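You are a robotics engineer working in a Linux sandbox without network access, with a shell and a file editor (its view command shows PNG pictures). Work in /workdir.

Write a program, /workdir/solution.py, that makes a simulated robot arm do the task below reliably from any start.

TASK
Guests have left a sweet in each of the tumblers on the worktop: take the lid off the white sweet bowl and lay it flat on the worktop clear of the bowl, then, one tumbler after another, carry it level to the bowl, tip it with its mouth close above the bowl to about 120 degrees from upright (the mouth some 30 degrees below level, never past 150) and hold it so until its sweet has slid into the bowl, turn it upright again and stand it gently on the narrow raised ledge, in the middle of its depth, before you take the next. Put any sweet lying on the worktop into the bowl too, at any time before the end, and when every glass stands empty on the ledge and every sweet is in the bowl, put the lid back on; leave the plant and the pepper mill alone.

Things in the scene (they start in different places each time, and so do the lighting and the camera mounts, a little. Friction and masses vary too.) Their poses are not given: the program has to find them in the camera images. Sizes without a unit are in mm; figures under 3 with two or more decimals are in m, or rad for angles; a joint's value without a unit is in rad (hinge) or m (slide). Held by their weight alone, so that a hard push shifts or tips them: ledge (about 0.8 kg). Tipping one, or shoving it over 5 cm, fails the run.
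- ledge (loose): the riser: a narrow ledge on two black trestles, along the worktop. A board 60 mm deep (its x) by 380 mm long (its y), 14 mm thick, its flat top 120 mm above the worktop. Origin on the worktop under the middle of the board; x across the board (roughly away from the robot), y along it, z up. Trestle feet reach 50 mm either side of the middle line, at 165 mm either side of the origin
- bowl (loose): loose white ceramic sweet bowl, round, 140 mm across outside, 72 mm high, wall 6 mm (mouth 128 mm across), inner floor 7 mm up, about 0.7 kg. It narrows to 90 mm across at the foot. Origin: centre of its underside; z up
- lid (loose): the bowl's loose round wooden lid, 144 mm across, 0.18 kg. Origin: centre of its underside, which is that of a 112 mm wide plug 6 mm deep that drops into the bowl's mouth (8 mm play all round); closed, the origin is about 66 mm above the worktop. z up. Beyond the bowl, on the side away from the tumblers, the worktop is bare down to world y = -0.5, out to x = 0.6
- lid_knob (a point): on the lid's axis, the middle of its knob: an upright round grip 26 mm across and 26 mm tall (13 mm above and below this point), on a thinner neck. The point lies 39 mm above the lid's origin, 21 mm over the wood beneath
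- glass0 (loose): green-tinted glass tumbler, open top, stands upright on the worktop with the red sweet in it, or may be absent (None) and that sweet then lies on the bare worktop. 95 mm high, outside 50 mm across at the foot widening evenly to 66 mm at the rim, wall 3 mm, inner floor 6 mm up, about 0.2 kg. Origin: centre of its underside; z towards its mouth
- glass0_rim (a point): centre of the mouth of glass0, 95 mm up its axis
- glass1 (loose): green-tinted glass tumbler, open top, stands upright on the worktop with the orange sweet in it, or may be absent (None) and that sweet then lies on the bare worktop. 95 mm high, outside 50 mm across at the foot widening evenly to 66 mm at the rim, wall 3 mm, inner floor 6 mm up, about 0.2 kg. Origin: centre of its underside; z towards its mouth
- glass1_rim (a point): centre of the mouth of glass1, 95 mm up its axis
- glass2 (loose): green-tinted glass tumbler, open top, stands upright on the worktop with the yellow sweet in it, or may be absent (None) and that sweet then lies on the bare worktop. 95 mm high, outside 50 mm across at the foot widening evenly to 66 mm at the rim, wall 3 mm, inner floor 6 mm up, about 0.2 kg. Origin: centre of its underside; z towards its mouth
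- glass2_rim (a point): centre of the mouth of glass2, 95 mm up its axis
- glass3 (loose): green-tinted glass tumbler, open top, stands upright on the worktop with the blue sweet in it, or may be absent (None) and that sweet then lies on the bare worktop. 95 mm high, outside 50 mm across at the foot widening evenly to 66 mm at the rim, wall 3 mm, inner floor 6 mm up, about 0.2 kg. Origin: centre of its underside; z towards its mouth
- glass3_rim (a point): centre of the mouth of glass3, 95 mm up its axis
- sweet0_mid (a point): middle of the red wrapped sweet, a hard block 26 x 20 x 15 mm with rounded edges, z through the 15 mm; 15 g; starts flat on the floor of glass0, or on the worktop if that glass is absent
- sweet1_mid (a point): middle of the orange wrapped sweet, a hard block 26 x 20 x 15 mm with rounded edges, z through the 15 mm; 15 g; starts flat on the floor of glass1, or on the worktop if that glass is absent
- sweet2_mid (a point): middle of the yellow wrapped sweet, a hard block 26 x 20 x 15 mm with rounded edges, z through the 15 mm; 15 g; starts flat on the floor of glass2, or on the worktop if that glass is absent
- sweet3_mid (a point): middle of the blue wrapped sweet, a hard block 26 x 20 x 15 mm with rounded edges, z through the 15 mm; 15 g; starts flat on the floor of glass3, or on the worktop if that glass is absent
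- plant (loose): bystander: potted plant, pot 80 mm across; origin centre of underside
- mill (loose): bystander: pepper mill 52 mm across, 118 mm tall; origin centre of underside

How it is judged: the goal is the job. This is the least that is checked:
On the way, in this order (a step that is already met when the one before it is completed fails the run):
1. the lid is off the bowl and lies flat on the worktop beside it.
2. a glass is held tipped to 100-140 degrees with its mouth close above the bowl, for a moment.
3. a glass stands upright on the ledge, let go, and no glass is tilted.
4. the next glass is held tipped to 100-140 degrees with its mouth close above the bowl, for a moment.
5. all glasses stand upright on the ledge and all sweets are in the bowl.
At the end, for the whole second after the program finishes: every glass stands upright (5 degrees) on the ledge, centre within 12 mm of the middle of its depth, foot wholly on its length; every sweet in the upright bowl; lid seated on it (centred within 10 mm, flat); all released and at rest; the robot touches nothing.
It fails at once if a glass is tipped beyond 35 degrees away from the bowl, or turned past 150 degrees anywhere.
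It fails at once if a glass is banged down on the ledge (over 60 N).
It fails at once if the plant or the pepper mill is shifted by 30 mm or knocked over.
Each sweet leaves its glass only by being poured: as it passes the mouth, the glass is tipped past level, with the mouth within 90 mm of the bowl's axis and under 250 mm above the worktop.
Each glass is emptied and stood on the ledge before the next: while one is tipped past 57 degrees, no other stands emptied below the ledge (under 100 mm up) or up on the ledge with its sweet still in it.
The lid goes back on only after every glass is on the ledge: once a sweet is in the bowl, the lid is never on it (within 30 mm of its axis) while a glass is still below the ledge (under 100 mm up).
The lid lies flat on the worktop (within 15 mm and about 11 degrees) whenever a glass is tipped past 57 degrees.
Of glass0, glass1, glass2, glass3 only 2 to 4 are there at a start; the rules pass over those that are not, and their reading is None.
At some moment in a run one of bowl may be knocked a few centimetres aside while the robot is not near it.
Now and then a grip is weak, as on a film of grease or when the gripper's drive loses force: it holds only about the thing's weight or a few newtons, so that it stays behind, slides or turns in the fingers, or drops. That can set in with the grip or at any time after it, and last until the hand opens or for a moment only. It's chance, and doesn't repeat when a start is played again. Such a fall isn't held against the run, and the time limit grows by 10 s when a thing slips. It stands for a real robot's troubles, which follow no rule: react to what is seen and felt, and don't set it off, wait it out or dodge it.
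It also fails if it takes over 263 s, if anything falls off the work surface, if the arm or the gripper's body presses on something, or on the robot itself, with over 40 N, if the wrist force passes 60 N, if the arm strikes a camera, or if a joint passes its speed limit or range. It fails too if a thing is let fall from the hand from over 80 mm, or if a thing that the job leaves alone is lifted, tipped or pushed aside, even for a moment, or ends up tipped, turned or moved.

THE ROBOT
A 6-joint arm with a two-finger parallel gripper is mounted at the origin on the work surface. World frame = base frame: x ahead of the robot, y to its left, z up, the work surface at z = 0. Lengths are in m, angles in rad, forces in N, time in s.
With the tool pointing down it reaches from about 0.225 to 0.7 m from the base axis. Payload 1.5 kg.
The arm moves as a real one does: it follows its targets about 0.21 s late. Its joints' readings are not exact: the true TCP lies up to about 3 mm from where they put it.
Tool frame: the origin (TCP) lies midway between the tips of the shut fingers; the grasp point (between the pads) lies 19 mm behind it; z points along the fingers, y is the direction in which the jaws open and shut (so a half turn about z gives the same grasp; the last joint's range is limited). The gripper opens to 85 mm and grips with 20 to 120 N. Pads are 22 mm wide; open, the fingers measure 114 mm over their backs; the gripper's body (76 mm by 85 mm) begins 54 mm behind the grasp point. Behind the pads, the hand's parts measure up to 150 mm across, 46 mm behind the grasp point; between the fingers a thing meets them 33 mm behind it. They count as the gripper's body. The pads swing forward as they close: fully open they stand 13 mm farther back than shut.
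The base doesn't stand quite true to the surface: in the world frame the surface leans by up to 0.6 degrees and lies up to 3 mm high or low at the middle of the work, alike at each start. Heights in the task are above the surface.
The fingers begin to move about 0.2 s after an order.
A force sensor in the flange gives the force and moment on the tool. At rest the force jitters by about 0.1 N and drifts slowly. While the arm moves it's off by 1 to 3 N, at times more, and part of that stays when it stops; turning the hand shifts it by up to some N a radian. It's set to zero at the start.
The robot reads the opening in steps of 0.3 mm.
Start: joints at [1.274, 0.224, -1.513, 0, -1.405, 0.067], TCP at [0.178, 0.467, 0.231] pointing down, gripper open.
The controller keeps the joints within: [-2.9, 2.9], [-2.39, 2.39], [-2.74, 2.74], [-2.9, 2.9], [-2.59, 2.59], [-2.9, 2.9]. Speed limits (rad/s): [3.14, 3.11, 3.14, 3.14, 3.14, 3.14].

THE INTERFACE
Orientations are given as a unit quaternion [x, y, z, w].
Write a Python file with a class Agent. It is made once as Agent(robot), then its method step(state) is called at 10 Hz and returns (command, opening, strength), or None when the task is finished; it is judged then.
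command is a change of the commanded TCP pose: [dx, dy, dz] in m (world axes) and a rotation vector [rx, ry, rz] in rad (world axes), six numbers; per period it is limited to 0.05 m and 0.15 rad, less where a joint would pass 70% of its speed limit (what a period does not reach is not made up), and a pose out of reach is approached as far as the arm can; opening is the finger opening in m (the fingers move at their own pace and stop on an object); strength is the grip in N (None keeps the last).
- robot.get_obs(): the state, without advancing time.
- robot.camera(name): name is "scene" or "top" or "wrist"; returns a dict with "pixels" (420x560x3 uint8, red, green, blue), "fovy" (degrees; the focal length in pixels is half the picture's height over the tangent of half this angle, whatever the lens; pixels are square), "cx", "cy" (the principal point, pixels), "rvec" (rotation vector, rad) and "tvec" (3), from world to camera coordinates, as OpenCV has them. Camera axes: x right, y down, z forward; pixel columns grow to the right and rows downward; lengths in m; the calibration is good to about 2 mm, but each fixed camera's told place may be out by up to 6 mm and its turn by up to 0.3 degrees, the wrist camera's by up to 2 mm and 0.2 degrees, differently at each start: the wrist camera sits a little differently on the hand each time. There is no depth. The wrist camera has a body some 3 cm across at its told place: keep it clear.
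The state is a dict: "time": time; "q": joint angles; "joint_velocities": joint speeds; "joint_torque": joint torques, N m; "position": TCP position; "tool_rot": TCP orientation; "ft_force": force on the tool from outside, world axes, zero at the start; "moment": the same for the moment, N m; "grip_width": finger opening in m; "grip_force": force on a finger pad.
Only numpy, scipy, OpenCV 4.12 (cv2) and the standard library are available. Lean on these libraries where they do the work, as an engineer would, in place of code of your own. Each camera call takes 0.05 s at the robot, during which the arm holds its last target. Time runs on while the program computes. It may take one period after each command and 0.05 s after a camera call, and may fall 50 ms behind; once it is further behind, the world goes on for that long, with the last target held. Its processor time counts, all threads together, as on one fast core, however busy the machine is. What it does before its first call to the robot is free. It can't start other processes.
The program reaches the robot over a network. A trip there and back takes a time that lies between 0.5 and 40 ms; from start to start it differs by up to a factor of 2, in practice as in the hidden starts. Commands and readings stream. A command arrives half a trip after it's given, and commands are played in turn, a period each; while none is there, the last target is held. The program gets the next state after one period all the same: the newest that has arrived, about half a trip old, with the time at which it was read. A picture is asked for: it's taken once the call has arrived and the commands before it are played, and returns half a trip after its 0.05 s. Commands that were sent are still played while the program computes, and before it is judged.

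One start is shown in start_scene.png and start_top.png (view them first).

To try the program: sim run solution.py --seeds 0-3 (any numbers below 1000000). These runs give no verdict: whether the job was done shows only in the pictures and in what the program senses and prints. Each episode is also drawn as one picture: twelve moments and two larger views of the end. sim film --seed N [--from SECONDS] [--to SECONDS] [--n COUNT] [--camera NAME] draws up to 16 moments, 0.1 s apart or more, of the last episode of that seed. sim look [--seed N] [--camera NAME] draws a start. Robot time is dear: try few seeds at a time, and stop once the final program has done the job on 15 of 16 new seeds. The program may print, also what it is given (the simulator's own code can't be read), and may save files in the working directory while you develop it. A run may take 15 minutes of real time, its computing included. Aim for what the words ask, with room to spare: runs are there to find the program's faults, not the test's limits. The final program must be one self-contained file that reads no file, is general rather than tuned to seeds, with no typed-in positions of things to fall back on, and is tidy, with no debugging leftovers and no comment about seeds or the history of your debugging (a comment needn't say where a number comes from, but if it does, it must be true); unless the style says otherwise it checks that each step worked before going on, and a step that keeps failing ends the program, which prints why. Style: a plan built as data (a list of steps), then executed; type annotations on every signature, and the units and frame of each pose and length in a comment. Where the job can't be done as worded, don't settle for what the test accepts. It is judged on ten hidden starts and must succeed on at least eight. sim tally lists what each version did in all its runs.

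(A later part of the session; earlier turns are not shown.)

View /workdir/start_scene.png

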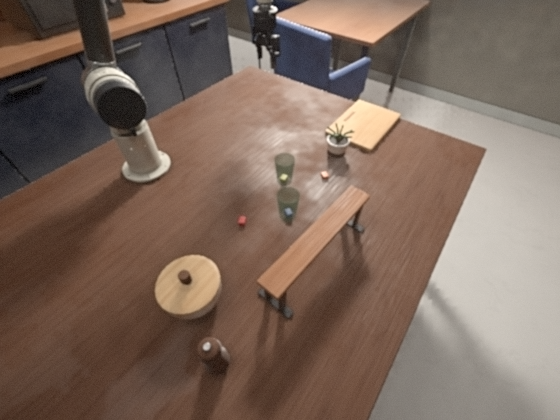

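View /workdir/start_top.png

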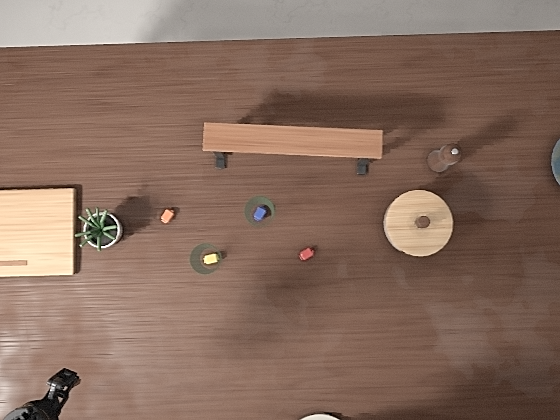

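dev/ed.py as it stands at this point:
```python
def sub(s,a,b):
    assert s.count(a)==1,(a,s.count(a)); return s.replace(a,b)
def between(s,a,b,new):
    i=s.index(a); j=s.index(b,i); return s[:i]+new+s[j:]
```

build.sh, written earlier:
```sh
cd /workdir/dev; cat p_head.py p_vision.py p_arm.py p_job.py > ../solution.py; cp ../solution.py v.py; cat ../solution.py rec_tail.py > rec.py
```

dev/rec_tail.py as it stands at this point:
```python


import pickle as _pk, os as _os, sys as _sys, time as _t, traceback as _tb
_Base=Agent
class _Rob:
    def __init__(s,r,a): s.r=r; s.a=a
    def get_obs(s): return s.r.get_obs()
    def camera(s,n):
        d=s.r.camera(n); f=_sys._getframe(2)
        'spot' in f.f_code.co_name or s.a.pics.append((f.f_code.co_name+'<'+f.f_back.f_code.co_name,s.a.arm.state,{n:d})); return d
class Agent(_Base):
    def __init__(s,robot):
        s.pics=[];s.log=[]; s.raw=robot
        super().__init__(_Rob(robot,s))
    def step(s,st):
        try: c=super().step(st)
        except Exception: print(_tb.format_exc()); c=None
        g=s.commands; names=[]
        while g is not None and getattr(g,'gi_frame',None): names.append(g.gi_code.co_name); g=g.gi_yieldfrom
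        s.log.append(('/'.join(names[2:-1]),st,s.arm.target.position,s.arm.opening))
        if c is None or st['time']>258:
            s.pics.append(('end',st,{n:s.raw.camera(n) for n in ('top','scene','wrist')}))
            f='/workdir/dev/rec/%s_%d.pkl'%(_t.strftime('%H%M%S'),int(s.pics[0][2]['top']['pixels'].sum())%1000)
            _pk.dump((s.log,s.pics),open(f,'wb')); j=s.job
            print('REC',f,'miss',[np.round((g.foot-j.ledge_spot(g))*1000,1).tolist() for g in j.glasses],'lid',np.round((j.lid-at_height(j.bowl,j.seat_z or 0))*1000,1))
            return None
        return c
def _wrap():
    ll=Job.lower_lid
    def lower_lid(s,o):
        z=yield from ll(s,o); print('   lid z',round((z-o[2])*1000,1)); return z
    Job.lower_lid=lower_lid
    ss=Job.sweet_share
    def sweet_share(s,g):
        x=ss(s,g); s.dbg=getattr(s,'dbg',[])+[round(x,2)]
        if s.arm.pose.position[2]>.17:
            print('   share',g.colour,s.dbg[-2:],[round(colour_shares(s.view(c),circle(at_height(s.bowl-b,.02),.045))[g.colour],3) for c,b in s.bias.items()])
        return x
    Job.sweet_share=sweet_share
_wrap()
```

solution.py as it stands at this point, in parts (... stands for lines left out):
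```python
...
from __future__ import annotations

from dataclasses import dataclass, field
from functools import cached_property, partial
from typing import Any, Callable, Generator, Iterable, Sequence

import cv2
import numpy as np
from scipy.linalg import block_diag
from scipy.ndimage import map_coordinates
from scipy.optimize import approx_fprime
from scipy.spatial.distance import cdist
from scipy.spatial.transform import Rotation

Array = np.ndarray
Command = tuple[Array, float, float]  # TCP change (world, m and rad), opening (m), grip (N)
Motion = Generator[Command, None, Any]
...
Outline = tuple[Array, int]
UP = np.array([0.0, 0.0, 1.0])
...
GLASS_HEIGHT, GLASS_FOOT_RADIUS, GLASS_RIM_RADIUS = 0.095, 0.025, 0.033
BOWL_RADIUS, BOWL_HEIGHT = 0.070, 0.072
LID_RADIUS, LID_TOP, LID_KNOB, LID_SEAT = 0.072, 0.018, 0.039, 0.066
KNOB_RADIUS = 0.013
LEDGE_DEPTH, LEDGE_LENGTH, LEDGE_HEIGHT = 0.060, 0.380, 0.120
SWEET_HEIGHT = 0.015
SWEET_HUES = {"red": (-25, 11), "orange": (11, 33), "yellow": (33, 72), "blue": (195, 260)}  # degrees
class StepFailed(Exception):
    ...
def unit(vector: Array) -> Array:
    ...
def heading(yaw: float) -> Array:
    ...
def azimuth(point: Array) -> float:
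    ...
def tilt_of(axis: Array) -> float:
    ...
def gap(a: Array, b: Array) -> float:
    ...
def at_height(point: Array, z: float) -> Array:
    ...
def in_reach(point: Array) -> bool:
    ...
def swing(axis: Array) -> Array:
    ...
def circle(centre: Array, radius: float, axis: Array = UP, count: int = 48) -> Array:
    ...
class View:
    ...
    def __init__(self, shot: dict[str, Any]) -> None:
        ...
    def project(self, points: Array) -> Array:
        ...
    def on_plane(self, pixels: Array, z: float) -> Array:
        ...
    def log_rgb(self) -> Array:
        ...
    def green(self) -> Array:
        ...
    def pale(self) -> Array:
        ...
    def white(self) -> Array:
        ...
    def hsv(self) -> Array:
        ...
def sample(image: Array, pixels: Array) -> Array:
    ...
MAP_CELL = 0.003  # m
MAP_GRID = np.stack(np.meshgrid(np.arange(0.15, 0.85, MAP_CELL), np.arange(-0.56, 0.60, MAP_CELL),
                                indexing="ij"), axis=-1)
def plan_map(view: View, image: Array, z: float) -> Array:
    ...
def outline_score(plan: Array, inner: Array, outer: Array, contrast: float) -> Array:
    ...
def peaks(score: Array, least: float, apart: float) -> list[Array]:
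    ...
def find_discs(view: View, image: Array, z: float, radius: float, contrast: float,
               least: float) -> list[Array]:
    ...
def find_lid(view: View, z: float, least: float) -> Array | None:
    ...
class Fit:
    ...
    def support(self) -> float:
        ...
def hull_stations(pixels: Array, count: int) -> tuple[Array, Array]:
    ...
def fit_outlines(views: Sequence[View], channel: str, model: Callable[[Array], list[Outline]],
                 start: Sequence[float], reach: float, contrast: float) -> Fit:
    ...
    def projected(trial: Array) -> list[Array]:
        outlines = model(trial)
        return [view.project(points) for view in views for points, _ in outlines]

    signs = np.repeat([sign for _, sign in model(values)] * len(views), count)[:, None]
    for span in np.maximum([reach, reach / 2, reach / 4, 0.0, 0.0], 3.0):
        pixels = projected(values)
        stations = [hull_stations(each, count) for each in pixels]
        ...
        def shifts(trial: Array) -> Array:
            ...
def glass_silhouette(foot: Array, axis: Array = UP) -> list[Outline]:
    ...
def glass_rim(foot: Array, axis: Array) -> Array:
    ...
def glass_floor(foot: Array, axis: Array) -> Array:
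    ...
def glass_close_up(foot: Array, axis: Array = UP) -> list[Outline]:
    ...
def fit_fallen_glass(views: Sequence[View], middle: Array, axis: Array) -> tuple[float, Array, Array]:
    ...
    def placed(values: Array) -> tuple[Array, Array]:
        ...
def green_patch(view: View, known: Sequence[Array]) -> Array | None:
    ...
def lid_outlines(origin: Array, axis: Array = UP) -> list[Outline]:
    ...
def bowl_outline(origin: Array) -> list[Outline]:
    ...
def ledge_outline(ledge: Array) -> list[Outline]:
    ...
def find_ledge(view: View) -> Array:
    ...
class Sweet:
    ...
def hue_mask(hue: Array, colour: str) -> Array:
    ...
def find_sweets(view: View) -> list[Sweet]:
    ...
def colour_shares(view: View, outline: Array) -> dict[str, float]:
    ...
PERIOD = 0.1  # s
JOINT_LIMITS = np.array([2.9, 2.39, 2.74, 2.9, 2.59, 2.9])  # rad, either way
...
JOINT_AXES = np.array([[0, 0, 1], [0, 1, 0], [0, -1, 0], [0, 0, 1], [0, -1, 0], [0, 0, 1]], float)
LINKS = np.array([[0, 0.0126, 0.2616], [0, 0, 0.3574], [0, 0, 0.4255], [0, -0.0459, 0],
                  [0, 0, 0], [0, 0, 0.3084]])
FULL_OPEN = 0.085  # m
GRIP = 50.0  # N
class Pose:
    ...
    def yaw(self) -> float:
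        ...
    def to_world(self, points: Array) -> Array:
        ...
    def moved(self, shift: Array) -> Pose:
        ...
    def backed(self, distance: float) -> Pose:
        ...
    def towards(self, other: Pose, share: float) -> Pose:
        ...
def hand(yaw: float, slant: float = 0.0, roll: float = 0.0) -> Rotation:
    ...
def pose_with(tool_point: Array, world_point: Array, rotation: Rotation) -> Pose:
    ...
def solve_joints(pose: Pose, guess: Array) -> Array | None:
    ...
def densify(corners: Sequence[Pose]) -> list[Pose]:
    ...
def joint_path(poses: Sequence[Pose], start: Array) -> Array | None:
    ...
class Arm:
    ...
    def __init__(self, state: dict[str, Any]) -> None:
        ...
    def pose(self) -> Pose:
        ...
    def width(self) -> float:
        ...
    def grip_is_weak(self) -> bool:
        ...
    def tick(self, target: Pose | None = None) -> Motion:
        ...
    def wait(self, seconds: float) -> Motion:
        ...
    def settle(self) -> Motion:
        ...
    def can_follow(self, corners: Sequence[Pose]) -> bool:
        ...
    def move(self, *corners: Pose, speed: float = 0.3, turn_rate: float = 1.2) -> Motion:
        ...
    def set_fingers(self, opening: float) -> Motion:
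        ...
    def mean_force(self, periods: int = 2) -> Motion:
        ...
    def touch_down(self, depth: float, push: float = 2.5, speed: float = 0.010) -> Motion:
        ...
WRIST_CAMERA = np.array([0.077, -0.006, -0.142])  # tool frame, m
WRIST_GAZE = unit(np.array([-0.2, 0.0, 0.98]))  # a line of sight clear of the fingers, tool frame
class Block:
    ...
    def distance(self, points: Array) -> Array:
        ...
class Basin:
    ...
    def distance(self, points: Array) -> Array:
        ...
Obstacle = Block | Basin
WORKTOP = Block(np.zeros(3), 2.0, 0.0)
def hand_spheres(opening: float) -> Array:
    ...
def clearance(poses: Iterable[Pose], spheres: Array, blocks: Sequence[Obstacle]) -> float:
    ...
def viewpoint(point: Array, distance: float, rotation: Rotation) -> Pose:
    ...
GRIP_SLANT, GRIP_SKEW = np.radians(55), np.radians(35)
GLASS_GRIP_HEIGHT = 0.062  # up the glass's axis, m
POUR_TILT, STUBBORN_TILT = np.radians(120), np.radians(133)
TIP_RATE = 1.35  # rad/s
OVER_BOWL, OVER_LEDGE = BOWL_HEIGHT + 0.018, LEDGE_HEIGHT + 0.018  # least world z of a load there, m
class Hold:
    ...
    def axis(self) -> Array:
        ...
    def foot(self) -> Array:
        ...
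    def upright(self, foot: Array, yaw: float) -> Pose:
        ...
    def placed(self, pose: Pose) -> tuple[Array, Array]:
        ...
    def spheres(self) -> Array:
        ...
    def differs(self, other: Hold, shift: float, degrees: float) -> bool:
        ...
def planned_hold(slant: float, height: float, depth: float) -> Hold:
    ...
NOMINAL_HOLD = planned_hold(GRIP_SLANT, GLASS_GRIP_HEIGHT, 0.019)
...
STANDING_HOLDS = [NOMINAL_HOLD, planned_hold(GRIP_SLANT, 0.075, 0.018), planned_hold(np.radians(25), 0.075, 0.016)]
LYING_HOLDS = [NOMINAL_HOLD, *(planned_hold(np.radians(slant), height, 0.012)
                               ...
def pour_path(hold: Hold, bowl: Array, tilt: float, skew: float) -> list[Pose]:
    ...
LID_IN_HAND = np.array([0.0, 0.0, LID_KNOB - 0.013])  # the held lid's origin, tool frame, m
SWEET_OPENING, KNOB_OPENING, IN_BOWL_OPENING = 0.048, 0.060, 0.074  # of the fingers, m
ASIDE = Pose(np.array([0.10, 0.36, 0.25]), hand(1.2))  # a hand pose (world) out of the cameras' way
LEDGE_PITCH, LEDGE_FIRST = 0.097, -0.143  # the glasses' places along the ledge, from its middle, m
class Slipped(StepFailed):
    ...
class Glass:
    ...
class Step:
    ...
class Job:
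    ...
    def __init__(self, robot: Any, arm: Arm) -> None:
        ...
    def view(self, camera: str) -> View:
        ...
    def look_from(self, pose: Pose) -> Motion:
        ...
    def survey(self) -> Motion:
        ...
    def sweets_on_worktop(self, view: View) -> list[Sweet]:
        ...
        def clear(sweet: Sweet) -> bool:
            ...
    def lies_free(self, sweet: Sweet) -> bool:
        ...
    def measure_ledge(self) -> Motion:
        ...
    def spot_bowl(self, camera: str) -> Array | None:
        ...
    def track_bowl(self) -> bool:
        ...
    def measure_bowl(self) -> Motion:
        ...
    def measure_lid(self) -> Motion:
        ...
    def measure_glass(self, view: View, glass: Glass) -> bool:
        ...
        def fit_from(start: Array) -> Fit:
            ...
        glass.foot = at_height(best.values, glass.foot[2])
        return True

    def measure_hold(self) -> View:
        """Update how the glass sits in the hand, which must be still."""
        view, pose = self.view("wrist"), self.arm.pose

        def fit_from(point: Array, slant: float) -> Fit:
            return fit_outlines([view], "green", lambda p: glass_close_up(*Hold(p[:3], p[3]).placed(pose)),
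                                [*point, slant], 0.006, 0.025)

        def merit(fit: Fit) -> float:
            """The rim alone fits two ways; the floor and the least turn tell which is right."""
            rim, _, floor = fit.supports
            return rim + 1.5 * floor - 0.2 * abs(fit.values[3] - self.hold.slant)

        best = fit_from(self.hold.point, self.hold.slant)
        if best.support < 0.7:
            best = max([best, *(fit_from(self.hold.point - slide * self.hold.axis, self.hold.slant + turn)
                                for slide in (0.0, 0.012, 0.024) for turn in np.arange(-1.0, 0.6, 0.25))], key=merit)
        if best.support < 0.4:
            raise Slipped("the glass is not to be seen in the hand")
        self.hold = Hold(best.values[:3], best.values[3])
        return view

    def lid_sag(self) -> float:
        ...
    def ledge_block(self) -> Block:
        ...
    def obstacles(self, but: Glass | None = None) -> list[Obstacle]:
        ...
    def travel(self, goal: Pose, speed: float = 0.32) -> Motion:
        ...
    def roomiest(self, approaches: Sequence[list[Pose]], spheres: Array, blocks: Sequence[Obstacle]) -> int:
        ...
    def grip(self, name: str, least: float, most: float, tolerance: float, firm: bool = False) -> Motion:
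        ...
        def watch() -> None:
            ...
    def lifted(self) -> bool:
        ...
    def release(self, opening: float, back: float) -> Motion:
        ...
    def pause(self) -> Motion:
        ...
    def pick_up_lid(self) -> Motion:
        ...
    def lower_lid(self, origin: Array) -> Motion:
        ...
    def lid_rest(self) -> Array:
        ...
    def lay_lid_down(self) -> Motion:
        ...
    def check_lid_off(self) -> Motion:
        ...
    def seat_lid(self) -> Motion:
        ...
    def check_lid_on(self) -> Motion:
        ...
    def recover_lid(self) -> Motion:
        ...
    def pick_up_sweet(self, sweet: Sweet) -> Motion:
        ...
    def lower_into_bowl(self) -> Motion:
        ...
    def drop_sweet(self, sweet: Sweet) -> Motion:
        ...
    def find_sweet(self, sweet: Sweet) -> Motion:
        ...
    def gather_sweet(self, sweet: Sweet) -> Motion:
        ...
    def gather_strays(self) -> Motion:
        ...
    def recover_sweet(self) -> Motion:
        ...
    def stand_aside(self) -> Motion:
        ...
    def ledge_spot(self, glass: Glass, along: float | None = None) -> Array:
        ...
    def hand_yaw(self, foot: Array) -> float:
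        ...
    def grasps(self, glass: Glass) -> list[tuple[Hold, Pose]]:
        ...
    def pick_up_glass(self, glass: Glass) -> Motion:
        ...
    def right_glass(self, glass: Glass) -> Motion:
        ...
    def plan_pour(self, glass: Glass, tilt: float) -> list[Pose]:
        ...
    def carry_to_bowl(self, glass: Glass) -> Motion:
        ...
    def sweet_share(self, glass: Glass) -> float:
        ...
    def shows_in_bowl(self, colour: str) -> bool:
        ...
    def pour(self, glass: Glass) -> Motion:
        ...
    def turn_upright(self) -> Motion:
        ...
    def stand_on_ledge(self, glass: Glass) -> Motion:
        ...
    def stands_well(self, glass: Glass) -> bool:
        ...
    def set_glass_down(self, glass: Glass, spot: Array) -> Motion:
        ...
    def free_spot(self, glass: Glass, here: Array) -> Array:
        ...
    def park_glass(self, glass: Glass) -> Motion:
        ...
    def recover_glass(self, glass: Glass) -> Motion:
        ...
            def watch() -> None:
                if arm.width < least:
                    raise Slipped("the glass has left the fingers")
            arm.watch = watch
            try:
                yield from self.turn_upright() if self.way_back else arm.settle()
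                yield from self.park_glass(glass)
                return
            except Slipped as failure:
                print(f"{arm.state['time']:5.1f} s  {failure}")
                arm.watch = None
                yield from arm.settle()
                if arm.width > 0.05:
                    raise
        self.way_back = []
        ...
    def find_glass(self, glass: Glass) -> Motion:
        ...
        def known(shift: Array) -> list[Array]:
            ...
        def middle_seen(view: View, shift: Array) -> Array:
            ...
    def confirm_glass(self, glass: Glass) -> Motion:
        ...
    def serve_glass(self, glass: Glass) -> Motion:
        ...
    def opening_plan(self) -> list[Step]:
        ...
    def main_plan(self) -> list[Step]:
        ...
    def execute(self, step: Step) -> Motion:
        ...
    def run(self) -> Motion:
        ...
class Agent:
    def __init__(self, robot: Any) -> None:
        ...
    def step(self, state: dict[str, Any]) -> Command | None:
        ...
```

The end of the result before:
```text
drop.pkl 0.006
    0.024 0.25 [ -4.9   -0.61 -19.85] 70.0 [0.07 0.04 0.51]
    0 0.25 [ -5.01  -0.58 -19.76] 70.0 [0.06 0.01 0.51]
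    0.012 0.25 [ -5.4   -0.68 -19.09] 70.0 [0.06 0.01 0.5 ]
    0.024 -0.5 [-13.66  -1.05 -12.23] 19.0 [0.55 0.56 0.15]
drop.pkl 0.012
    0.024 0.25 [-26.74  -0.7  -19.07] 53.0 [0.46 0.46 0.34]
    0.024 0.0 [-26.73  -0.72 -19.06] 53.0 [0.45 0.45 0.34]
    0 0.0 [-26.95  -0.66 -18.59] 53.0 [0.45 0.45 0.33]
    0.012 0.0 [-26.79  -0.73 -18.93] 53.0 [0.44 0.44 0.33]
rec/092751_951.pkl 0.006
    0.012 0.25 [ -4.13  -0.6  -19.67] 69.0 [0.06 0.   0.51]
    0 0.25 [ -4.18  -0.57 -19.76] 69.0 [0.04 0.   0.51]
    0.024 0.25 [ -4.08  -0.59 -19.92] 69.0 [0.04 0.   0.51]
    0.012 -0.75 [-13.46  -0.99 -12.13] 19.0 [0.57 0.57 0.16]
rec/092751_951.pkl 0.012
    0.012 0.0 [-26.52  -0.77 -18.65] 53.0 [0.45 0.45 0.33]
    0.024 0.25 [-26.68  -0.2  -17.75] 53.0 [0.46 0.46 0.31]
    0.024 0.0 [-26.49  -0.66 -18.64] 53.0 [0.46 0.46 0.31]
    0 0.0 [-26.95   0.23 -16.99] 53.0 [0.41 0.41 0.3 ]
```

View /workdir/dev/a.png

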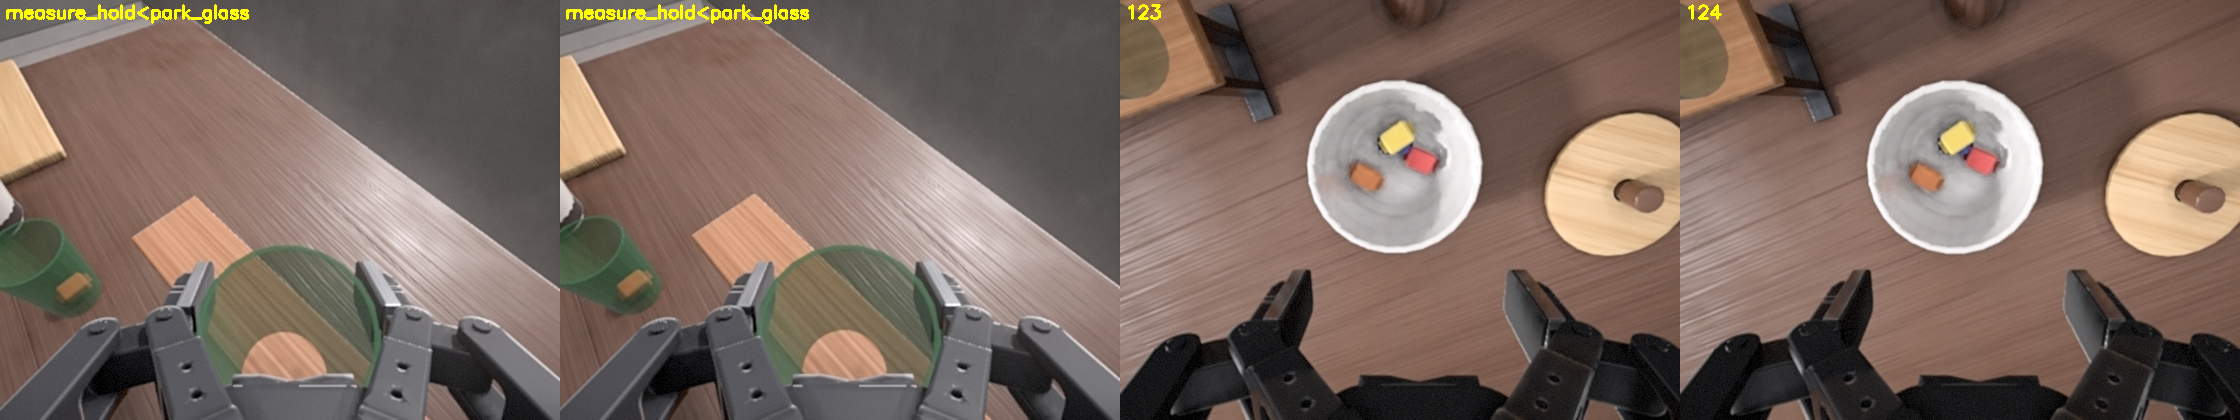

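```bash
cd /workdir/dev; python3 - <<'E'
from ed import *
s=open('p_job.py').read()
s=sub(s,"def fit_from(point: Array, slant: float) -> Fit:","def fit_from(point: Array, slant: float, reach: float) -> Fit:")
s=sub(s,"[*point, slant], 0.006, 0.025)","[*point, slant], reach, 0.025)")
s=between(s,"        best = fit_from(self.hold.point, self.hold.slant)","        self.hold = Hold(best",'''        fits = [fit_from(self.hold.point, self.hold.slant, 0.006)]
        if fits[0].support < 0.7:
            fits += [fit_from(self.hold.point - slide * self.hold.axis, self.hold.slant + turn, 0.012)
                     for slide in (0.0, 0.012, 0.024) for turn in np.arange(-1.0, 0.6, 0.25)]
        best = max((fit for fit in fits if fit.support > 0.4), key=merit, default=None)
        if best is None:
            raise Slipped("the glass is not to be seen in the hand")
''')
s=sub(s,'''                if arm.width > 0.05:
                    raise
''','''                if arm.width > 0.05:  # still held, but not to be measured: put it down by touch alone
                    yield from arm.touch_down(arm.target.position[2] - 0.035, push=4.0, speed=0.018)
''')
open('p_job.py','w').write(s)
E
. ./build.sh; awk 'length>120{print FNR": "length}' ../solution.py
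mk i1.py "[('stand_on_ledge/move',24,4,.012)]";  sed -i "s/st\['time'\]>258/st['time']>72/" i1.py
cd ..; sim run dev/i1.py --seeds 1| grep -v "done: \(surv\|meas\|see that gl\)"
python3 - <<'E'
import ast,re
src=open('/workdir/solution.py').read(); t=ast.parse(src)
for n in ast.walk(t):
    if isinstance(n,ast.FunctionDef):
        if n.returns is None or any(a.annotation is None and a.arg!='self' for a in n.args.args): print('unannotated',n.name)
        if len(re.findall(r'\b'+n.name+r'\b',src))<2: print('unused',n.name)
for w in set(re.findall(r'\b[A-Z_]{3,}\b',src))|{'Iterable','field','cdist','partial','block_diag'}:
    if len(re.findall(r'\b'+w+r'\b',src))<2: print('unused',w)
E
sed -n 1,380p solution.py
```

```text
seed 1: ran (73.53 s, 0.73 s of it while the program computed)
  peaks (forces smoothed over 0.04 s; joint_speed as a share of its limit): {'wrist_N': 15.39, 'joint_speed': 0.52}
  printed:
       lid z 1.1
     17.5 s  done: take the lid off
       share red [0.31, 0.01] [0.047, 0.063]
    INJECT 38.0 ('stand_on_ledge/move', 24, 4, 0.012)
     38.3 s  failed: empty the glass with the red sweet and stand it on the ledge: the glass slips in the fingers
     56.3 s  done: empty the glass with the red sweet and stand it on the ledge
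    REC /workdir/dev/rec/093145_951.pkl miss [[-1.1, 0.5, -1.6], [-148.2, -17.7, -120.0], [-229.1, 180.3, -120.0], [-144.6, 390.9, -120.0]] lid [ -75.  -168.4  -64. ]
seed 1 drawn, picture: /workdir/pics/film_88_1.png
1 run
unused ZYZ
unused INTER_LINEAR
unused BORDER_REPLICATE
"""Pour the sweets from the tumblers into the sweet bowl and stand the tumblers on the ledge.

Conventions, unless a comment says otherwise: lengths in m, angles in rad, forces in N, times
in s; points and poses in the world (base) frame; "heights" are above the worktop. The tool frame
has its origin at the TCP, z along the fingers, y along the jaws' travel and x towards the camera.
"""
from __future__ import annotations

from dataclasses import dataclass, field
from functools import cached_property, partial
from typing import Any, Callable, Generator, Iterable, Sequence

import cv2
import numpy as np
from scipy.linalg import block_diag
from scipy.ndimage import map_coordinates
from scipy.optimize import approx_fprime
from scipy.spatial.distance import cdist
from scipy.spatial.transform import Rotation

Array = np.ndarray
Command = tuple[Array, float, float]  # TCP change (world, m and rad), opening (m), grip (N)
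Motion = Generator[Command, None, Any]
# World points whose hull is an edge in the picture; +1 if it is brighter inside, -1 if darker.
Outline = tuple[Array, int]

UP = np.array([0.0, 0.0, 1.0])

# Sizes of the things, m; heights are from each thing's underside.
GLASS_HEIGHT, GLASS_FOOT_RADIUS, GLASS_RIM_RADIUS = 0.095, 0.025, 0.033
BOWL_RADIUS, BOWL_HEIGHT = 0.070, 0.072
LID_RADIUS, LID_TOP, LID_KNOB, LID_SEAT = 0.072, 0.018, 0.039, 0.066
KNOB_RADIUS = 0.013
LEDGE_DEPTH, LEDGE_LENGTH, LEDGE_HEIGHT = 0.060, 0.380, 0.120
SWEET_HEIGHT = 0.015
SWEET_HUES = {"red": (-25, 11), "orange": (11, 33), "yellow": (33, 72), "blue": (195, 260)}  # degrees


class StepFailed(Exception):
    """A step did not work; the message says why."""


def unit(vector: Array) -> Array:
    return vector / np.linalg.norm(vector)


def heading(yaw: float) -> Array:
    """The level unit vector (world) at this angle from x."""
    return np.array([np.cos(yaw), np.sin(yaw), 0.0])


def azimuth(point: Array) -> float:
    return float(np.arctan2(point[1], point[0]))


def tilt_of(axis: Array) -> float:
    """Angle between a unit vector (world) and straight up."""
    return float(np.arccos(np.clip(axis[2], -1.0, 1.0)))


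def gap(a: Array, b: Array) -> float:
    """Level distance between two points."""
    return float(np.linalg.norm(a[:2] - b[:2]))


def at_height(point: Array, z: float) -> Array:
    return np.array([point[0], point[1], z])


def in_reach(point: Array) -> bool:
    """Whether a world point is on the part of the worktop that the arm can work on."""
    return bool(0.2 < np.hypot(point[0], point[1]) < 0.8 and point[0] > 0.15 and -0.52 < point[1] < 0.55)


def swing(axis: Array) -> Array:
    """Matrix of the shortest turn that takes z to the unit vector."""
    normal = np.array([-axis[1], axis[0], 0.0])
    return cv2.Rodrigues(normal * np.arctan2(np.hypot(*axis[:2]), axis[2]) / max(np.hypot(*axis[:2]), 1e-12))[0]


def circle(centre: Array, radius: float, axis: Array = UP, count: int = 48) -> Array:
    """Points (count x 3) of a circle, anticlockwise about its axis, in the frame of the centre."""
    angles = np.arange(count)[:, None] * (2 * np.pi / count)
    x, y, _ = swing(axis).T
    return centre + radius * (np.cos(angles) * x + np.sin(angles) * y)


# ---------------------------------------------------------------------------------------- vision

class View:
    """One picture with its camera model. Pixels are (column, row)."""

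    def __init__(self, shot: dict[str, Any]) -> None:
        self.rgb: Array = shot["pixels"]
        self.focal = self.rgb.shape[0] / 2 / np.tan(np.radians(shot["fovy"]) / 2)  # pixels
        self.principal = np.array([shot["cx"], shot["cy"]])
        self.rotation = Rotation.from_rotvec(shot["rvec"]).as_matrix()  # world to camera
        self.eye = -self.rotation.T @ np.asarray(shot["tvec"])  # the camera's place, world

    def project(self, points: Array) -> Array:
        """Pixels of world points."""
        local = (points - self.eye) @ self.rotation.T
        return self.focal * local[..., :2] / local[..., 2:] + self.principal

    def on_plane(self, pixels: Array, z: float) -> Array:
        """World points where the pixels' rays meet the level plane at z."""
        flat = (pixels - self.principal) / self.focal
        rays = np.concatenate([flat, np.ones_like(flat[..., :1])], axis=-1) @ self.rotation
        return self.eye + rays * (z - self.eye[2]) / rays[..., 2:]

    @cached_property
    def log_rgb(self) -> Array:
        return np.log(cv2.GaussianBlur(self.rgb.astype(np.float32), (0, 0), 0.8) + 8.0)

    @cached_property
    def green(self) -> Array:
        """Greenness, which shade and glare hardly change: it picks out the glasses."""
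        return self.log_rgb @ np.float32([-0.6, 1.0, -0.4])

    @cached_property
    def pale(self) -> Array:
        """Brightness of the red and green: it picks out the lid and the ledge."""
        return self.log_rgb @ np.float32([0.5, 0.5, 0.0])

    @cached_property
    def white(self) -> Array:
        """Brightness less brownness: it picks out the bowl."""
        return self.log_rgb @ np.float32([-1.0, 0.0, 2.0])

    @cached_property
    def hsv(self) -> Array:
        """Hue in degrees, saturation and value in 0..1."""
        return cv2.cvtColor(self.rgb.astype(np.float32) / 255, cv2.COLOR_RGB2HSV)


def sample(image: Array, pixels: Array) -> Array:
    """The image's values at sub-pixel places; NaN outside it."""
    return map_coordinates(image, [pixels[..., 1], pixels[..., 0]], order=1, cval=np.nan)


# The part of the worktop that is searched: the arm's reach in front of it (world x and y, m).
MAP_CELL = 0.003  # m
MAP_GRID = np.stack(np.meshgrid(np.arange(0.15, 0.85, MAP_CELL), np.arange(-0.56, 0.60, MAP_CELL),
                                indexing="ij"), axis=-1)


def plan_map(view: View, image: Array, z: float) -> Array:
    """The image as seen on the level plane at z, resampled on MAP_GRID."""
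    points = np.concatenate([MAP_GRID, np.full(MAP_GRID.shape[:2] + (1,), z)], axis=-1)
    pixels = view.project(points).astype(np.float32)
    return cv2.remap(image, pixels[..., 0], pixels[..., 1], cv2.INTER_LINEAR,
                     borderMode=cv2.BORDER_REPLICATE)


def outline_score(plan: Array, inner: Array, outer: Array, contrast: float) -> Array:
    """For each map cell, how much of an outline centred there shows a step down outwards (0..1).

    inner and outer are pairs of level offsets (m) on either side of the outline.
    """
    cells = np.rint(np.stack([inner, outer], axis=1)[..., :2] / MAP_CELL).astype(int)
    pad = int(np.abs(cells).max())
    padded = np.pad(plan, pad, mode="edge")
    rows, columns = plan.shape
    score = np.zeros_like(plan)
    for (a, b), (c, d) in cells + pad:
        step = padded[a:a + rows, b:b + columns] - padded[c:c + rows, d:d + columns]
        score += np.clip(step, -contrast, contrast)
    return cv2.GaussianBlur(score / (contrast * len(cells)), (0, 0), 1.0)


def peaks(score: Array, least: float, apart: float) -> list[Array]:
    """World (x, y) of the score's peaks, best first."""
    found, score = [], score.copy()
    while score.max() >= least:
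        place = MAP_GRID[np.unravel_index(score.argmax(), score.shape)]
        found.append(place)
        score[np.linalg.norm(MAP_GRID - place, axis=-1) < apart] = -1.0
    return found


def find_discs(view: View, image: Array, z: float, radius: float, contrast: float,
               least: float) -> list[Array]:
    """Centres (world) of level discs at z that stand out in the image, best first."""
    ring = circle(np.zeros(3), 1.0, count=24)
    score = outline_score(plan_map(view, image, z), ring * (radius - 0.007),
                          ring * (radius + 0.009), contrast)
    return [at_height(place, z) for place in peaks(score, least, 1.5 * radius)]


def find_lid(view: View, z: float, least: float) -> Array | None:
    """Rough origin (world) of the lid if it lies at about z; its colour tells it from the bowl."""
    for disc in find_discs(view, view.pale, z + LID_TOP, LID_RADIUS, 0.3, least):
        saturation = sample(view.hsv[..., 1], view.project(circle(disc, 0.7 * LID_RADIUS)))
        if np.mean(saturation > 0.15) > 0.6:
            return at_height(disc, z)
    return None


@dataclass
class Fit:
    values: Array  # the model's parameters
    supports: Array  # for each outline, the share of it that lies on an edge in the picture

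    @property
    def support(self) -> float:
        return float(self.supports[0])


def hull_stations(pixels: Array, count: int) -> tuple[Array, Array]:
    """Evenly spaced stations on the pixels' hull: their weights on the pixels, and outward normals."""
    hull = cv2.convexHull(pixels.astype(np.float32), returnPoints=False).ravel()
    ahead = np.roll(hull, -1)
    sides = pixels[ahead] - pixels[hull]
    lengths = np.linalg.norm(sides, axis=1) + 1e-9
    ends = np.cumsum(lengths)
    stations = (np.arange(count) + 0.5) / count * ends[-1]
    side = np.searchsorted(ends, stations)
    weights = np.zeros((count, len(pixels)))
    weights[np.arange(count), hull[side]] = (ends[side] - stations) / lengths[side]
    weights[np.arange(count), ahead[side]] = 1 - weights.sum(axis=1)
    return weights, sides[side, ::-1] * [1.0, -1.0] / lengths[side, None]


def fit_outlines(views: Sequence[View], channel: str, model: Callable[[Array], list[Outline]],
                 start: Sequence[float], reach: float, contrast: float) -> Fit:
    """Move a model onto the edges in a channel of the views; reach (m) is how far off the start may be."""
    count = 80
    values = np.array(start, float)
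    reach *= views[0].focal / np.linalg.norm(model(values)[0][0].mean(axis=0) - views[0].eye)

    def projected(trial: Array) -> list[Array]:
        outlines = model(trial)
        return [view.project(points) for view in views for points, _ in outlines]

    signs = np.repeat([sign for _, sign in model(values)] * len(views), count)[:, None]
    for span in np.maximum([reach, reach / 2, reach / 4, 0.0, 0.0], 3.0):
        pixels = projected(values)
        stations = [hull_stations(each, count) for each in pixels]
        weights = block_diag(*[each for each, _ in stations])
        normals = np.vstack([each for _, each in stations])
        points = weights @ np.vstack(pixels)

        offsets = np.arange(-span - 1.5, span + 1.75, 0.5)
        probes = np.split(points[:, None] + offsets[:, None] * normals[:, None], len(views))
        profiles = np.vstack([sample(getattr(view, channel), each) for view, each in zip(views, probes)])
        steps = signs * np.nan_to_num(profiles[:, :-6] - profiles[:, 6:])
        edges = points + offsets[steps.argmax(axis=1) + 3, None] * normals
        good = steps.max(axis=1) > contrast
        if good.sum() < 12:
            return Fit(values, np.zeros(len(pixels) // len(views)))

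        def shifts(trial: Array) -> Array:
            return (weights @ np.vstack(projected(trial))).ravel()

        # Reweighted linear least squares, with a slight pull to where the model is, which keeps
        # it from sliding along its own edges.
        motion = approx_fprime(values, shifts, 1e-5)
        outward = np.einsum("ijk,ij->ik", motion.reshape(len(points), 2, -1), normals)
        wanted = np.sum((edges - points) * normals, axis=1)
        misfit = wanted
        for scale in np.geomspace(span, max(span / 8, 0.7), 8):
            trust = good / (1 + (misfit / scale) ** 2)
            change = np.linalg.lstsq(outward.T @ (trust[:, None] * outward) + 3e-4 * motion.T @ motion,
                                     outward.T @ (trust * wanted), rcond=None)[0]
            misfit = wanted - outward @ change
        values = values + change
    on_edge = good & (np.abs(misfit) < 1.6)
    return Fit(values, on_edge.reshape(len(views), -1, count).mean(axis=(0, 2)))


# The models below take an origin or foot (world, m) and a unit axis (world).

def glass_silhouette(foot: Array, axis: Array = UP) -> list[Outline]:
    return [(np.vstack([circle(foot, GLASS_FOOT_RADIUS, axis),
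                        circle(foot + GLASS_HEIGHT * axis, GLASS_RIM_RADIUS, axis)]), 1)]


def glass_rim(foot: Array, axis: Array) -> Array:
    return circle(foot + GLASS_HEIGHT * axis, GLASS_RIM_RADIUS, axis)


def glass_floor(foot: Array, axis: Array) -> Array:
    return circle(foot + 0.006 * axis, 0.0225, axis)


def glass_close_up(foot: Array, axis: Array = UP) -> list[Outline]:
    """Rim, silhouette and the clear floor, as the wrist camera sees them."""
    return [(glass_rim(foot, axis), 1), *glass_silhouette(foot, axis), (glass_floor(foot, axis), -1)]


def fit_fallen_glass(views: Sequence[View], middle: Array, axis: Array) -> tuple[float, Array, Array]:
    """Fit a glass that may lie any way, from a guess; returns support, foot and axis (world)."""
    frame = swing(axis)

    def placed(values: Array) -> tuple[Array, Array]:
        leaning = frame @ unit(np.append(values[3:], 1.0))
        return values[:3] - GLASS_HEIGHT / 2 * leaning, leaning
    fit = fit_outlines(views, "green", lambda values: glass_silhouette(*placed(values)),
                       [*middle, 0.0, 0.0], 0.018, 0.025)
    return fit.support, *placed(fit.values)


def green_patch(view: View, known: Sequence[Array]) -> Array | None:
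    """Middle (pixels) of the largest green patch in reach outside the known hulls (world points)."""
    mask = np.uint8(view.green > 0.03)
    for points in known:
        cv2.fillConvexPoly(mask, cv2.convexHull(np.int32(view.project(points))), 0)
    size = 0.012 * view.focal / view.eye[2]  # pixels
    mask = cv2.morphologyEx(mask, cv2.MORPH_OPEN, np.ones((int(size / 2) + 1,) * 2))
    _, _, stats, middles = cv2.connectedComponentsWithStats(mask)
    patches = [(area, middle) for area, middle in zip(stats[1:, cv2.CC_STAT_AREA], middles[1:])
               if area > 5 * size ** 2 and in_reach(view.on_plane(middle, GLASS_HEIGHT / 2))]
    return max(patches, key=lambda patch: patch[0])[1] if patches else None


def lid_outlines(origin: Array, axis: Array = UP) -> list[Outline]:
    """The pale disc and its dark knob."""
    disc = [circle(origin + h * axis, LID_RADIUS, axis) for h in (BOWL_HEIGHT - LID_SEAT, LID_TOP)]
    knob = [circle(origin + (LID_KNOB + h) * axis, KNOB_RADIUS, axis, 24) for h in (-0.013, 0.013)]
    return [(np.vstack(disc), 1), (np.vstack(knob), -1)]


def bowl_outline(origin: Array) -> list[Outline]:
    return [(circle(origin + BOWL_HEIGHT * UP, BOWL_RADIUS), 1)]


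def ledge_outline(ledge: Array) -> list[Outline]:
    """The top of the board; ledge is its world x, y and the direction across it."""
    across, along = heading(ledge[2]) * LEDGE_DEPTH / 2, heading(ledge[2] + np.pi / 2) * LEDGE_LENGTH / 2
    corners = np.array([across + along, along - across, -across - along, across - along])
    return [(at_height(ledge, LEDGE_HEIGHT) + corners, 1)]


def find_ledge(view: View) -> Array:
    """Rough world (x, y, yaw) of the ledge."""
    plan = plan_map(view, view.pale, LEDGE_HEIGHT)
    long_side = [(s * LEDGE_DEPTH / 2, t * LEDGE_LENGTH, s, 0.0)
                 for s in (-1, 1) for t in np.linspace(-0.46, 0.46, 7)]
    short_side = [(t * LEDGE_DEPTH, s * LEDGE_LENGTH / 2, 0.0, s)
                  for s in (-1, 1) for t in (-0.25, 0.0, 0.25)]
    points, normals = np.split(np.array(long_side + short_side), 2, axis=1)
    best_score, best = 0.4, None
    for yaw in np.radians(np.arange(-24, 25, 3)):
        turn = np.array([heading(yaw)[:2], heading(yaw + np.pi / 2)[:2]])
        score = outline_score(plan, (points - 0.008 * normals) @ turn, (points + 0.008 * normals) @ turn, 0.3)
        if score.max() > best_score:
            best_score, best = score.max(), np.append(peaks(score, score.max(), 2.0)[0], yaw)
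    if best is None:
        raise StepFailed("the ledge is not to be seen")
    return best


@dataclass(eq=False)
class Sweet:
    colour: str
    position: Array  # world, m
    yaw: float  # direction of its length, world


def hue_mask(hue: Array, colour: str) -> Array:
    low, high = SWEET_HUES[colour]
    return (hue - low) % 360 < high - low


def find_sweets(view: View) -> list[Sweet]:
    """Sweet-sized patches at worktop height whose colour differs from their surroundings."""
    window = 2 * int(0.04 * view.focal / view.eye[2]) + 1
    difference = view.rgb.astype(np.float32) - cv2.medianBlur(view.rgb, window)
    strength = np.linalg.norm(difference - difference.mean(axis=2, keepdims=True), axis=2)
    nearby_peak = cv2.dilate(cv2.blur(strength, (3, 3)), np.ones((window // 2,) * 2))
    mask = cv2.morphologyEx(np.uint8(strength > np.maximum(23, 0.55 * nearby_peak)), cv2.MORPH_OPEN, np.ones((3, 3)))
    _, labels, stats, _ = cv2.connectedComponentsWithStats(mask)
    sweets = []
    for label in 1 + np.flatnonzero(stats[1:, cv2.CC_STAT_AREA] > 20):
        rows, columns = np.nonzero(labels == label)
        points = view.on_plane(np.column_stack([columns, rows]), 0.8 * SWEET_HEIGHT)[:, :2]
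        sides = cv2.minAreaRect(np.float32(points * 1000))[1]
        shares = {colour: hue_mask(view.hsv[rows, columns, 0], colour).mean() for colour in SWEET_HUES}
        colour = max(shares, key=shares.get)
        vivid = np.median(view.hsv[rows, columns, 1] * view.hsv[rows, columns, 2])
```

```bash
cd /workdir; md5sum solution.py; sim run solution.py --seeds 300-307 > dev/final1.txt; grep -v "done: \(surv\|meas\|see that\|take\|put the loose\|empty\)" dev/final1.txt | grep -v printed:
```

```text
25ae2b7bb220a516e2783b4785d75376  solution.py
seed 300: ran (126.26 s, 0.1 s of it while the program computed)
  peaks (forces smoothed over 0.04 s; joint_speed as a share of its limit): {'wrist_N': 21.16, 'joint_speed': 0.52}
    124.9 s  done: put the lid back on
seed 301: ran (137.79 s, 0.09 s of it while the program computed)
  peaks (forces smoothed over 0.04 s; joint_speed as a share of its limit): {'wrist_N': 9.62, 'joint_speed': 0.51}
    136.4 s  done: put the lid back on
seed 302: ran (172.18 s, 0.12 s of it while the program computed)
  peaks (forces smoothed over 0.04 s; joint_speed as a share of its limit): {'wrist_N': 20.71, 'joint_speed': 0.52}
     30.7 s  failed: put the loose blue sweet in the bowl: the sweet slips in the fingers
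     51.4 s  failed: put the loose blue sweet in the bowl: the sweet slips in the fingers
    170.8 s  done: put the lid back on
seed 303: ran (123.29 s, 0.11 s of it while the program computed)
  peaks (forces smoothed over 0.04 s; joint_speed as a share of its limit): {'wrist_N': 21.09, 'joint_speed': 0.5}
    121.9 s  done: put the lid back on
seed 304: ran (127.61 s, 0.31 s of it while the program computed)
  peaks (forces smoothed over 0.04 s; joint_speed as a share of its limit): {'wrist_N': 17.37, 'joint_speed': 0.51}
    126.2 s  done: put the lid back on
seed 305: ran (135.42 s, 0.11 s of it while the program computed)
  peaks (forces smoothed over 0.04 s; joint_speed as a share of its limit): {'wrist_N': 15.85, 'joint_speed': 0.5}
      9.3 s  failed: take the lid off: the lid slid down in the fingers
    134.0 s  done: put the lid back on
seed 306: ran (147.91 s, 0.09 s of it while the program computed)
  peaks (forces smoothed over 0.04 s; joint_speed as a share of its limit): {'wrist_N': 17.38, 'joint_speed': 0.5}
      9.0 s  failed: take the lid off: the lid slid down in the fingers
     55.2 s  failed: put the loose red sweet in the bowl: the sweet slips in the fingers
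    146.5 s  done: put the lid back on
seed 307: ran (123.25 s, 0.09 s of it while the program computed)
  peaks (forces smoothed over 0.04 s; joint_speed as a share of its limit): {'wrist_N': 15.93, 'joint_speed': 0.52}
    121.9 s  done: put the lid back on
seed 300 drawn, picture: /workdir/pics/film_96_300.png
seed 301 drawn, picture: /workdir/pics/film_96_301.png
seed 302 drawn, picture: /workdir/pics/film_96_302.png
seed 303 drawn, picture: /workdir/pics/film_96_303.png
seed 304 drawn, picture: /workdir/pics/film_96_304.png
seed 305 drawn, picture: /workdir/pics/film_96_305.png
seed 306 drawn, picture: /workdir/pics/film_96_306.png
seed 307 drawn, picture: /workdir/pics/film_96_307.png
8 run
```

```bash
cd /workdir; sim film --seed 302 --from 26.5 --to 31 --n 8 --camera wrist; sim film --seed 302 --from 48.5 --to 51.6 --n 8 --camera wrist; sim film --seed 306 --from 52 --to 55.5 --n 8 --camera wrist; python3 - <<'E'
import cv2,numpy as np,glob,os
fs=sorted(glob.glob('pics/part_*_30*.png'),key=os.path.getmtime); ims=[cv2.imread(f) for f in fs]
cv2.imwrite('dev/a.png',cv2.resize(np.hstack(ims),None,fx=.6,fy=.6))
ims=[cv2.imread(f)[675:,600:][60:400,100:600] for f in sorted(glob.glob('pics/film_96_*'))]
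cv2.imwrite('dev/b.png',np.vstack([np.hstack(ims[:4]),np.hstack(ims[4:])]))
E
```

View /workdir/dev/a.png

View /workdir/dev/b.png

```text
picture: /workdir/pics/part_4_302.png
picture: /workdir/pics/part_5_302.png
picture: /workdir/pics/part_6_306.png
```

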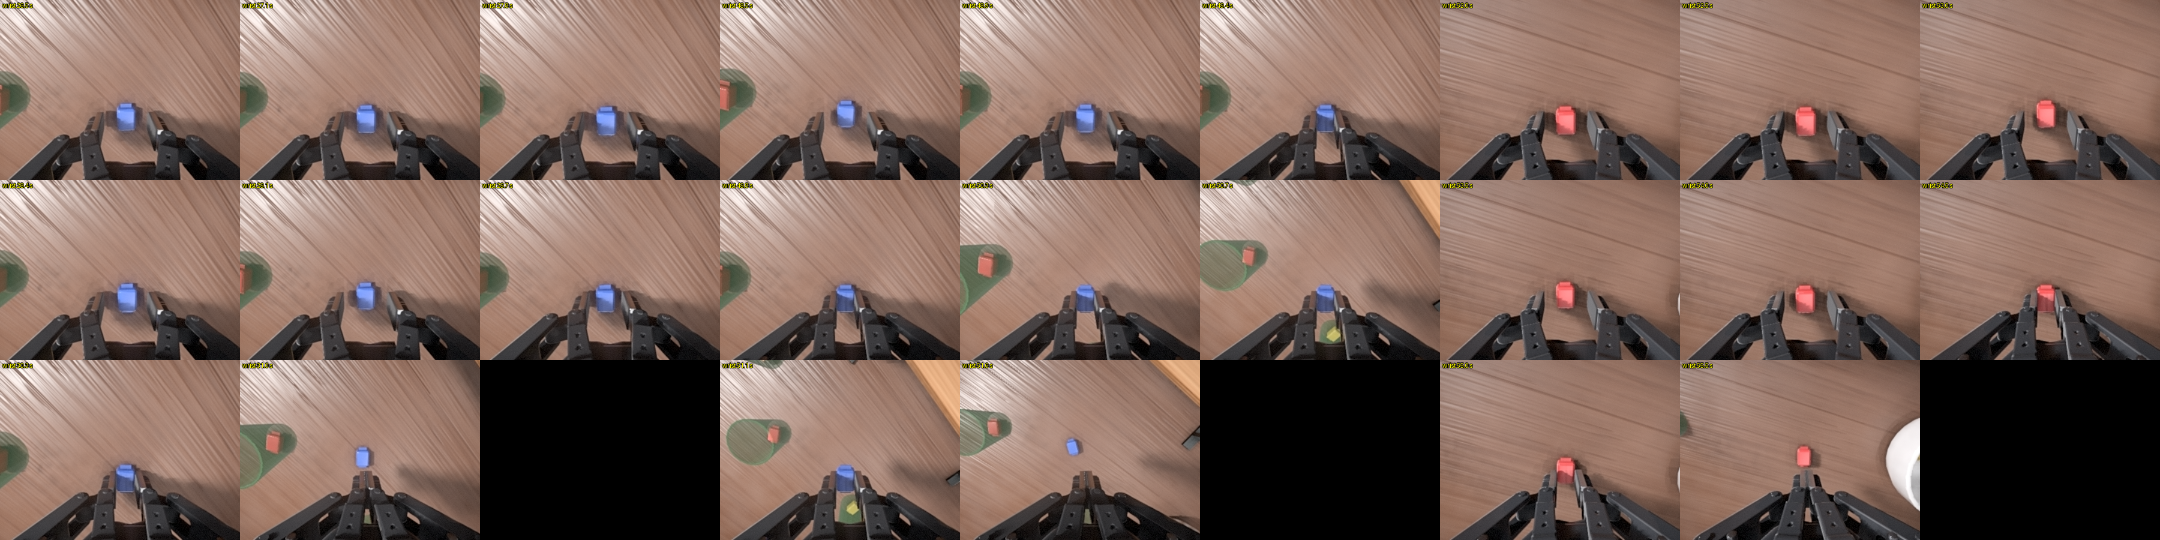

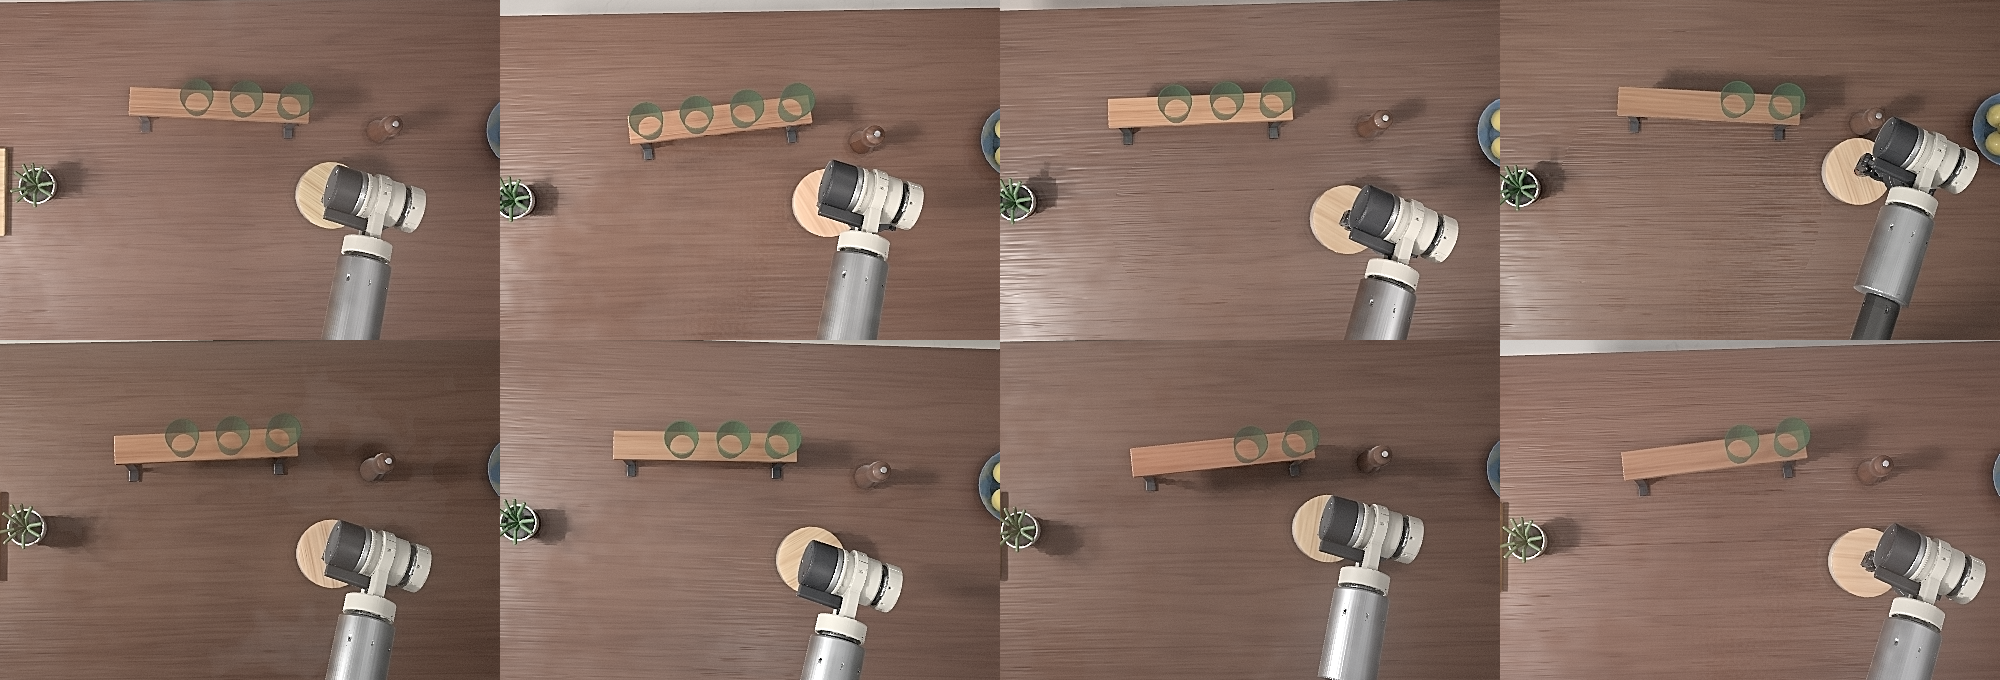

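```bash
cd /workdir; md5sum solution.py; sim run solution.py --seeds 308-315 > dev/final2.txt 2>&1; grep -v "done: \(surv\|meas\|see that\|take\|put the loose\|empty\)" dev/final2.txt; ls pics | tail -30
```

```text
25ae2b7bb220a516e2783b4785d75376  solution.py
seed 308: ran (132.97 s, 0.37 s of it while the program computed)
  peaks (forces smoothed over 0.04 s; joint_speed as a share of its limit): {'wrist_N': 22.15, 'joint_speed': 0.52}
  printed:
    131.6 s  done: put the lid back on
seed 309: ran (123.89 s, 0.23 s of it while the program computed)
  peaks (forces smoothed over 0.04 s; joint_speed as a share of its limit): {'wrist_N': 20.8, 'joint_speed': 0.48}
  printed:
    122.5 s  done: put the lid back on
seed 310: ran (132.79 s, 0.38 s of it while the program computed)
  peaks (forces smoothed over 0.04 s; joint_speed as a share of its limit): {'wrist_N': 15.01, 'joint_speed': 0.52}
  printed:
    131.4 s  done: put the lid back on
seed 311: ran (145.51 s, 0.12 s of it while the program computed)
  peaks (forces smoothed over 0.04 s; joint_speed as a share of its limit): {'wrist_N': 20.57, 'joint_speed': 0.51}
  printed:
     98.2 s  failed: empty the glass with the orange sweet and stand it on the ledge: the glass slips in the fingers
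    144.1 s  done: put the lid back on
seed 312: ran (131.03 s, 0.38 s of it while the program computed)
  peaks (forces smoothed over 0.04 s; joint_speed as a share of its limit): {'wrist_N': 19.77, 'joint_speed': 0.51}
  printed:
     65.9 s  failed: empty the glass with the orange sweet and stand it on the ledge: the glass slips in the fingers
    129.7 s  done: put the lid back on
seed 313: ran (122.78 s, 0.4 s of it while the program computed)
  peaks (forces smoothed over 0.04 s; joint_speed as a share of its limit): {'wrist_N': 20.75, 'joint_speed': 0.48}
  printed:
    121.4 s  done: put the lid back on
seed 314: ran (133.13 s, 0.11 s of it while the program computed)
  peaks (forces smoothed over 0.04 s; joint_speed as a share of its limit): {'wrist_N': 13.71, 'joint_speed': 0.52}
  printed:
    131.8 s  done: put the lid back on
seed 315: ran (126.02 s, 0.1 s of it while the program computed)
  peaks (forces smoothed over 0.04 s; joint_speed as a share of its limit): {'wrist_N': 15.9, 'joint_speed': 0.51}
  printed:
    124.6 s  done: put the lid back on
seed 308 drawn, picture: /workdir/pics/film_104_308.png
seed 309 drawn, picture: /workdir/pics/film_104_309.png
seed 310 drawn, picture: /workdir/pics/film_104_310.png
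seed 311 drawn, picture: /workdir/pics/film_104_311.png
seed 312 drawn, picture: /workdir/pics/film_104_312.png
seed 313 drawn, picture: /workdir/pics/film_104_313.png
seed 314 drawn, picture: /workdir/pics/film_104_314.png
seed 315 drawn, picture: /workdir/pics/film_104_315.png
8 run
film_78_205.png
film_78_206.png
film_78_207.png
film_82_207.png
film_82_208.png
film_82_209.png
film_82_210.png
film_83_1.png
film_84_2.png
film_86_1.png
film_87_2.png
film_88_1.png
film_96_300.png
film_96_301.png
film_96_302.png
film_96_303.png
film_96_304.png
film_96_305.png
film_96_306.png
film_96_307.png
look_1.png
look_2.png
look_3.png
part_0_2.png
part_1_2.png
part_2_1.png
part_3_1.png
part_4_302.png
part_5_302.png
part_6_306.png
```

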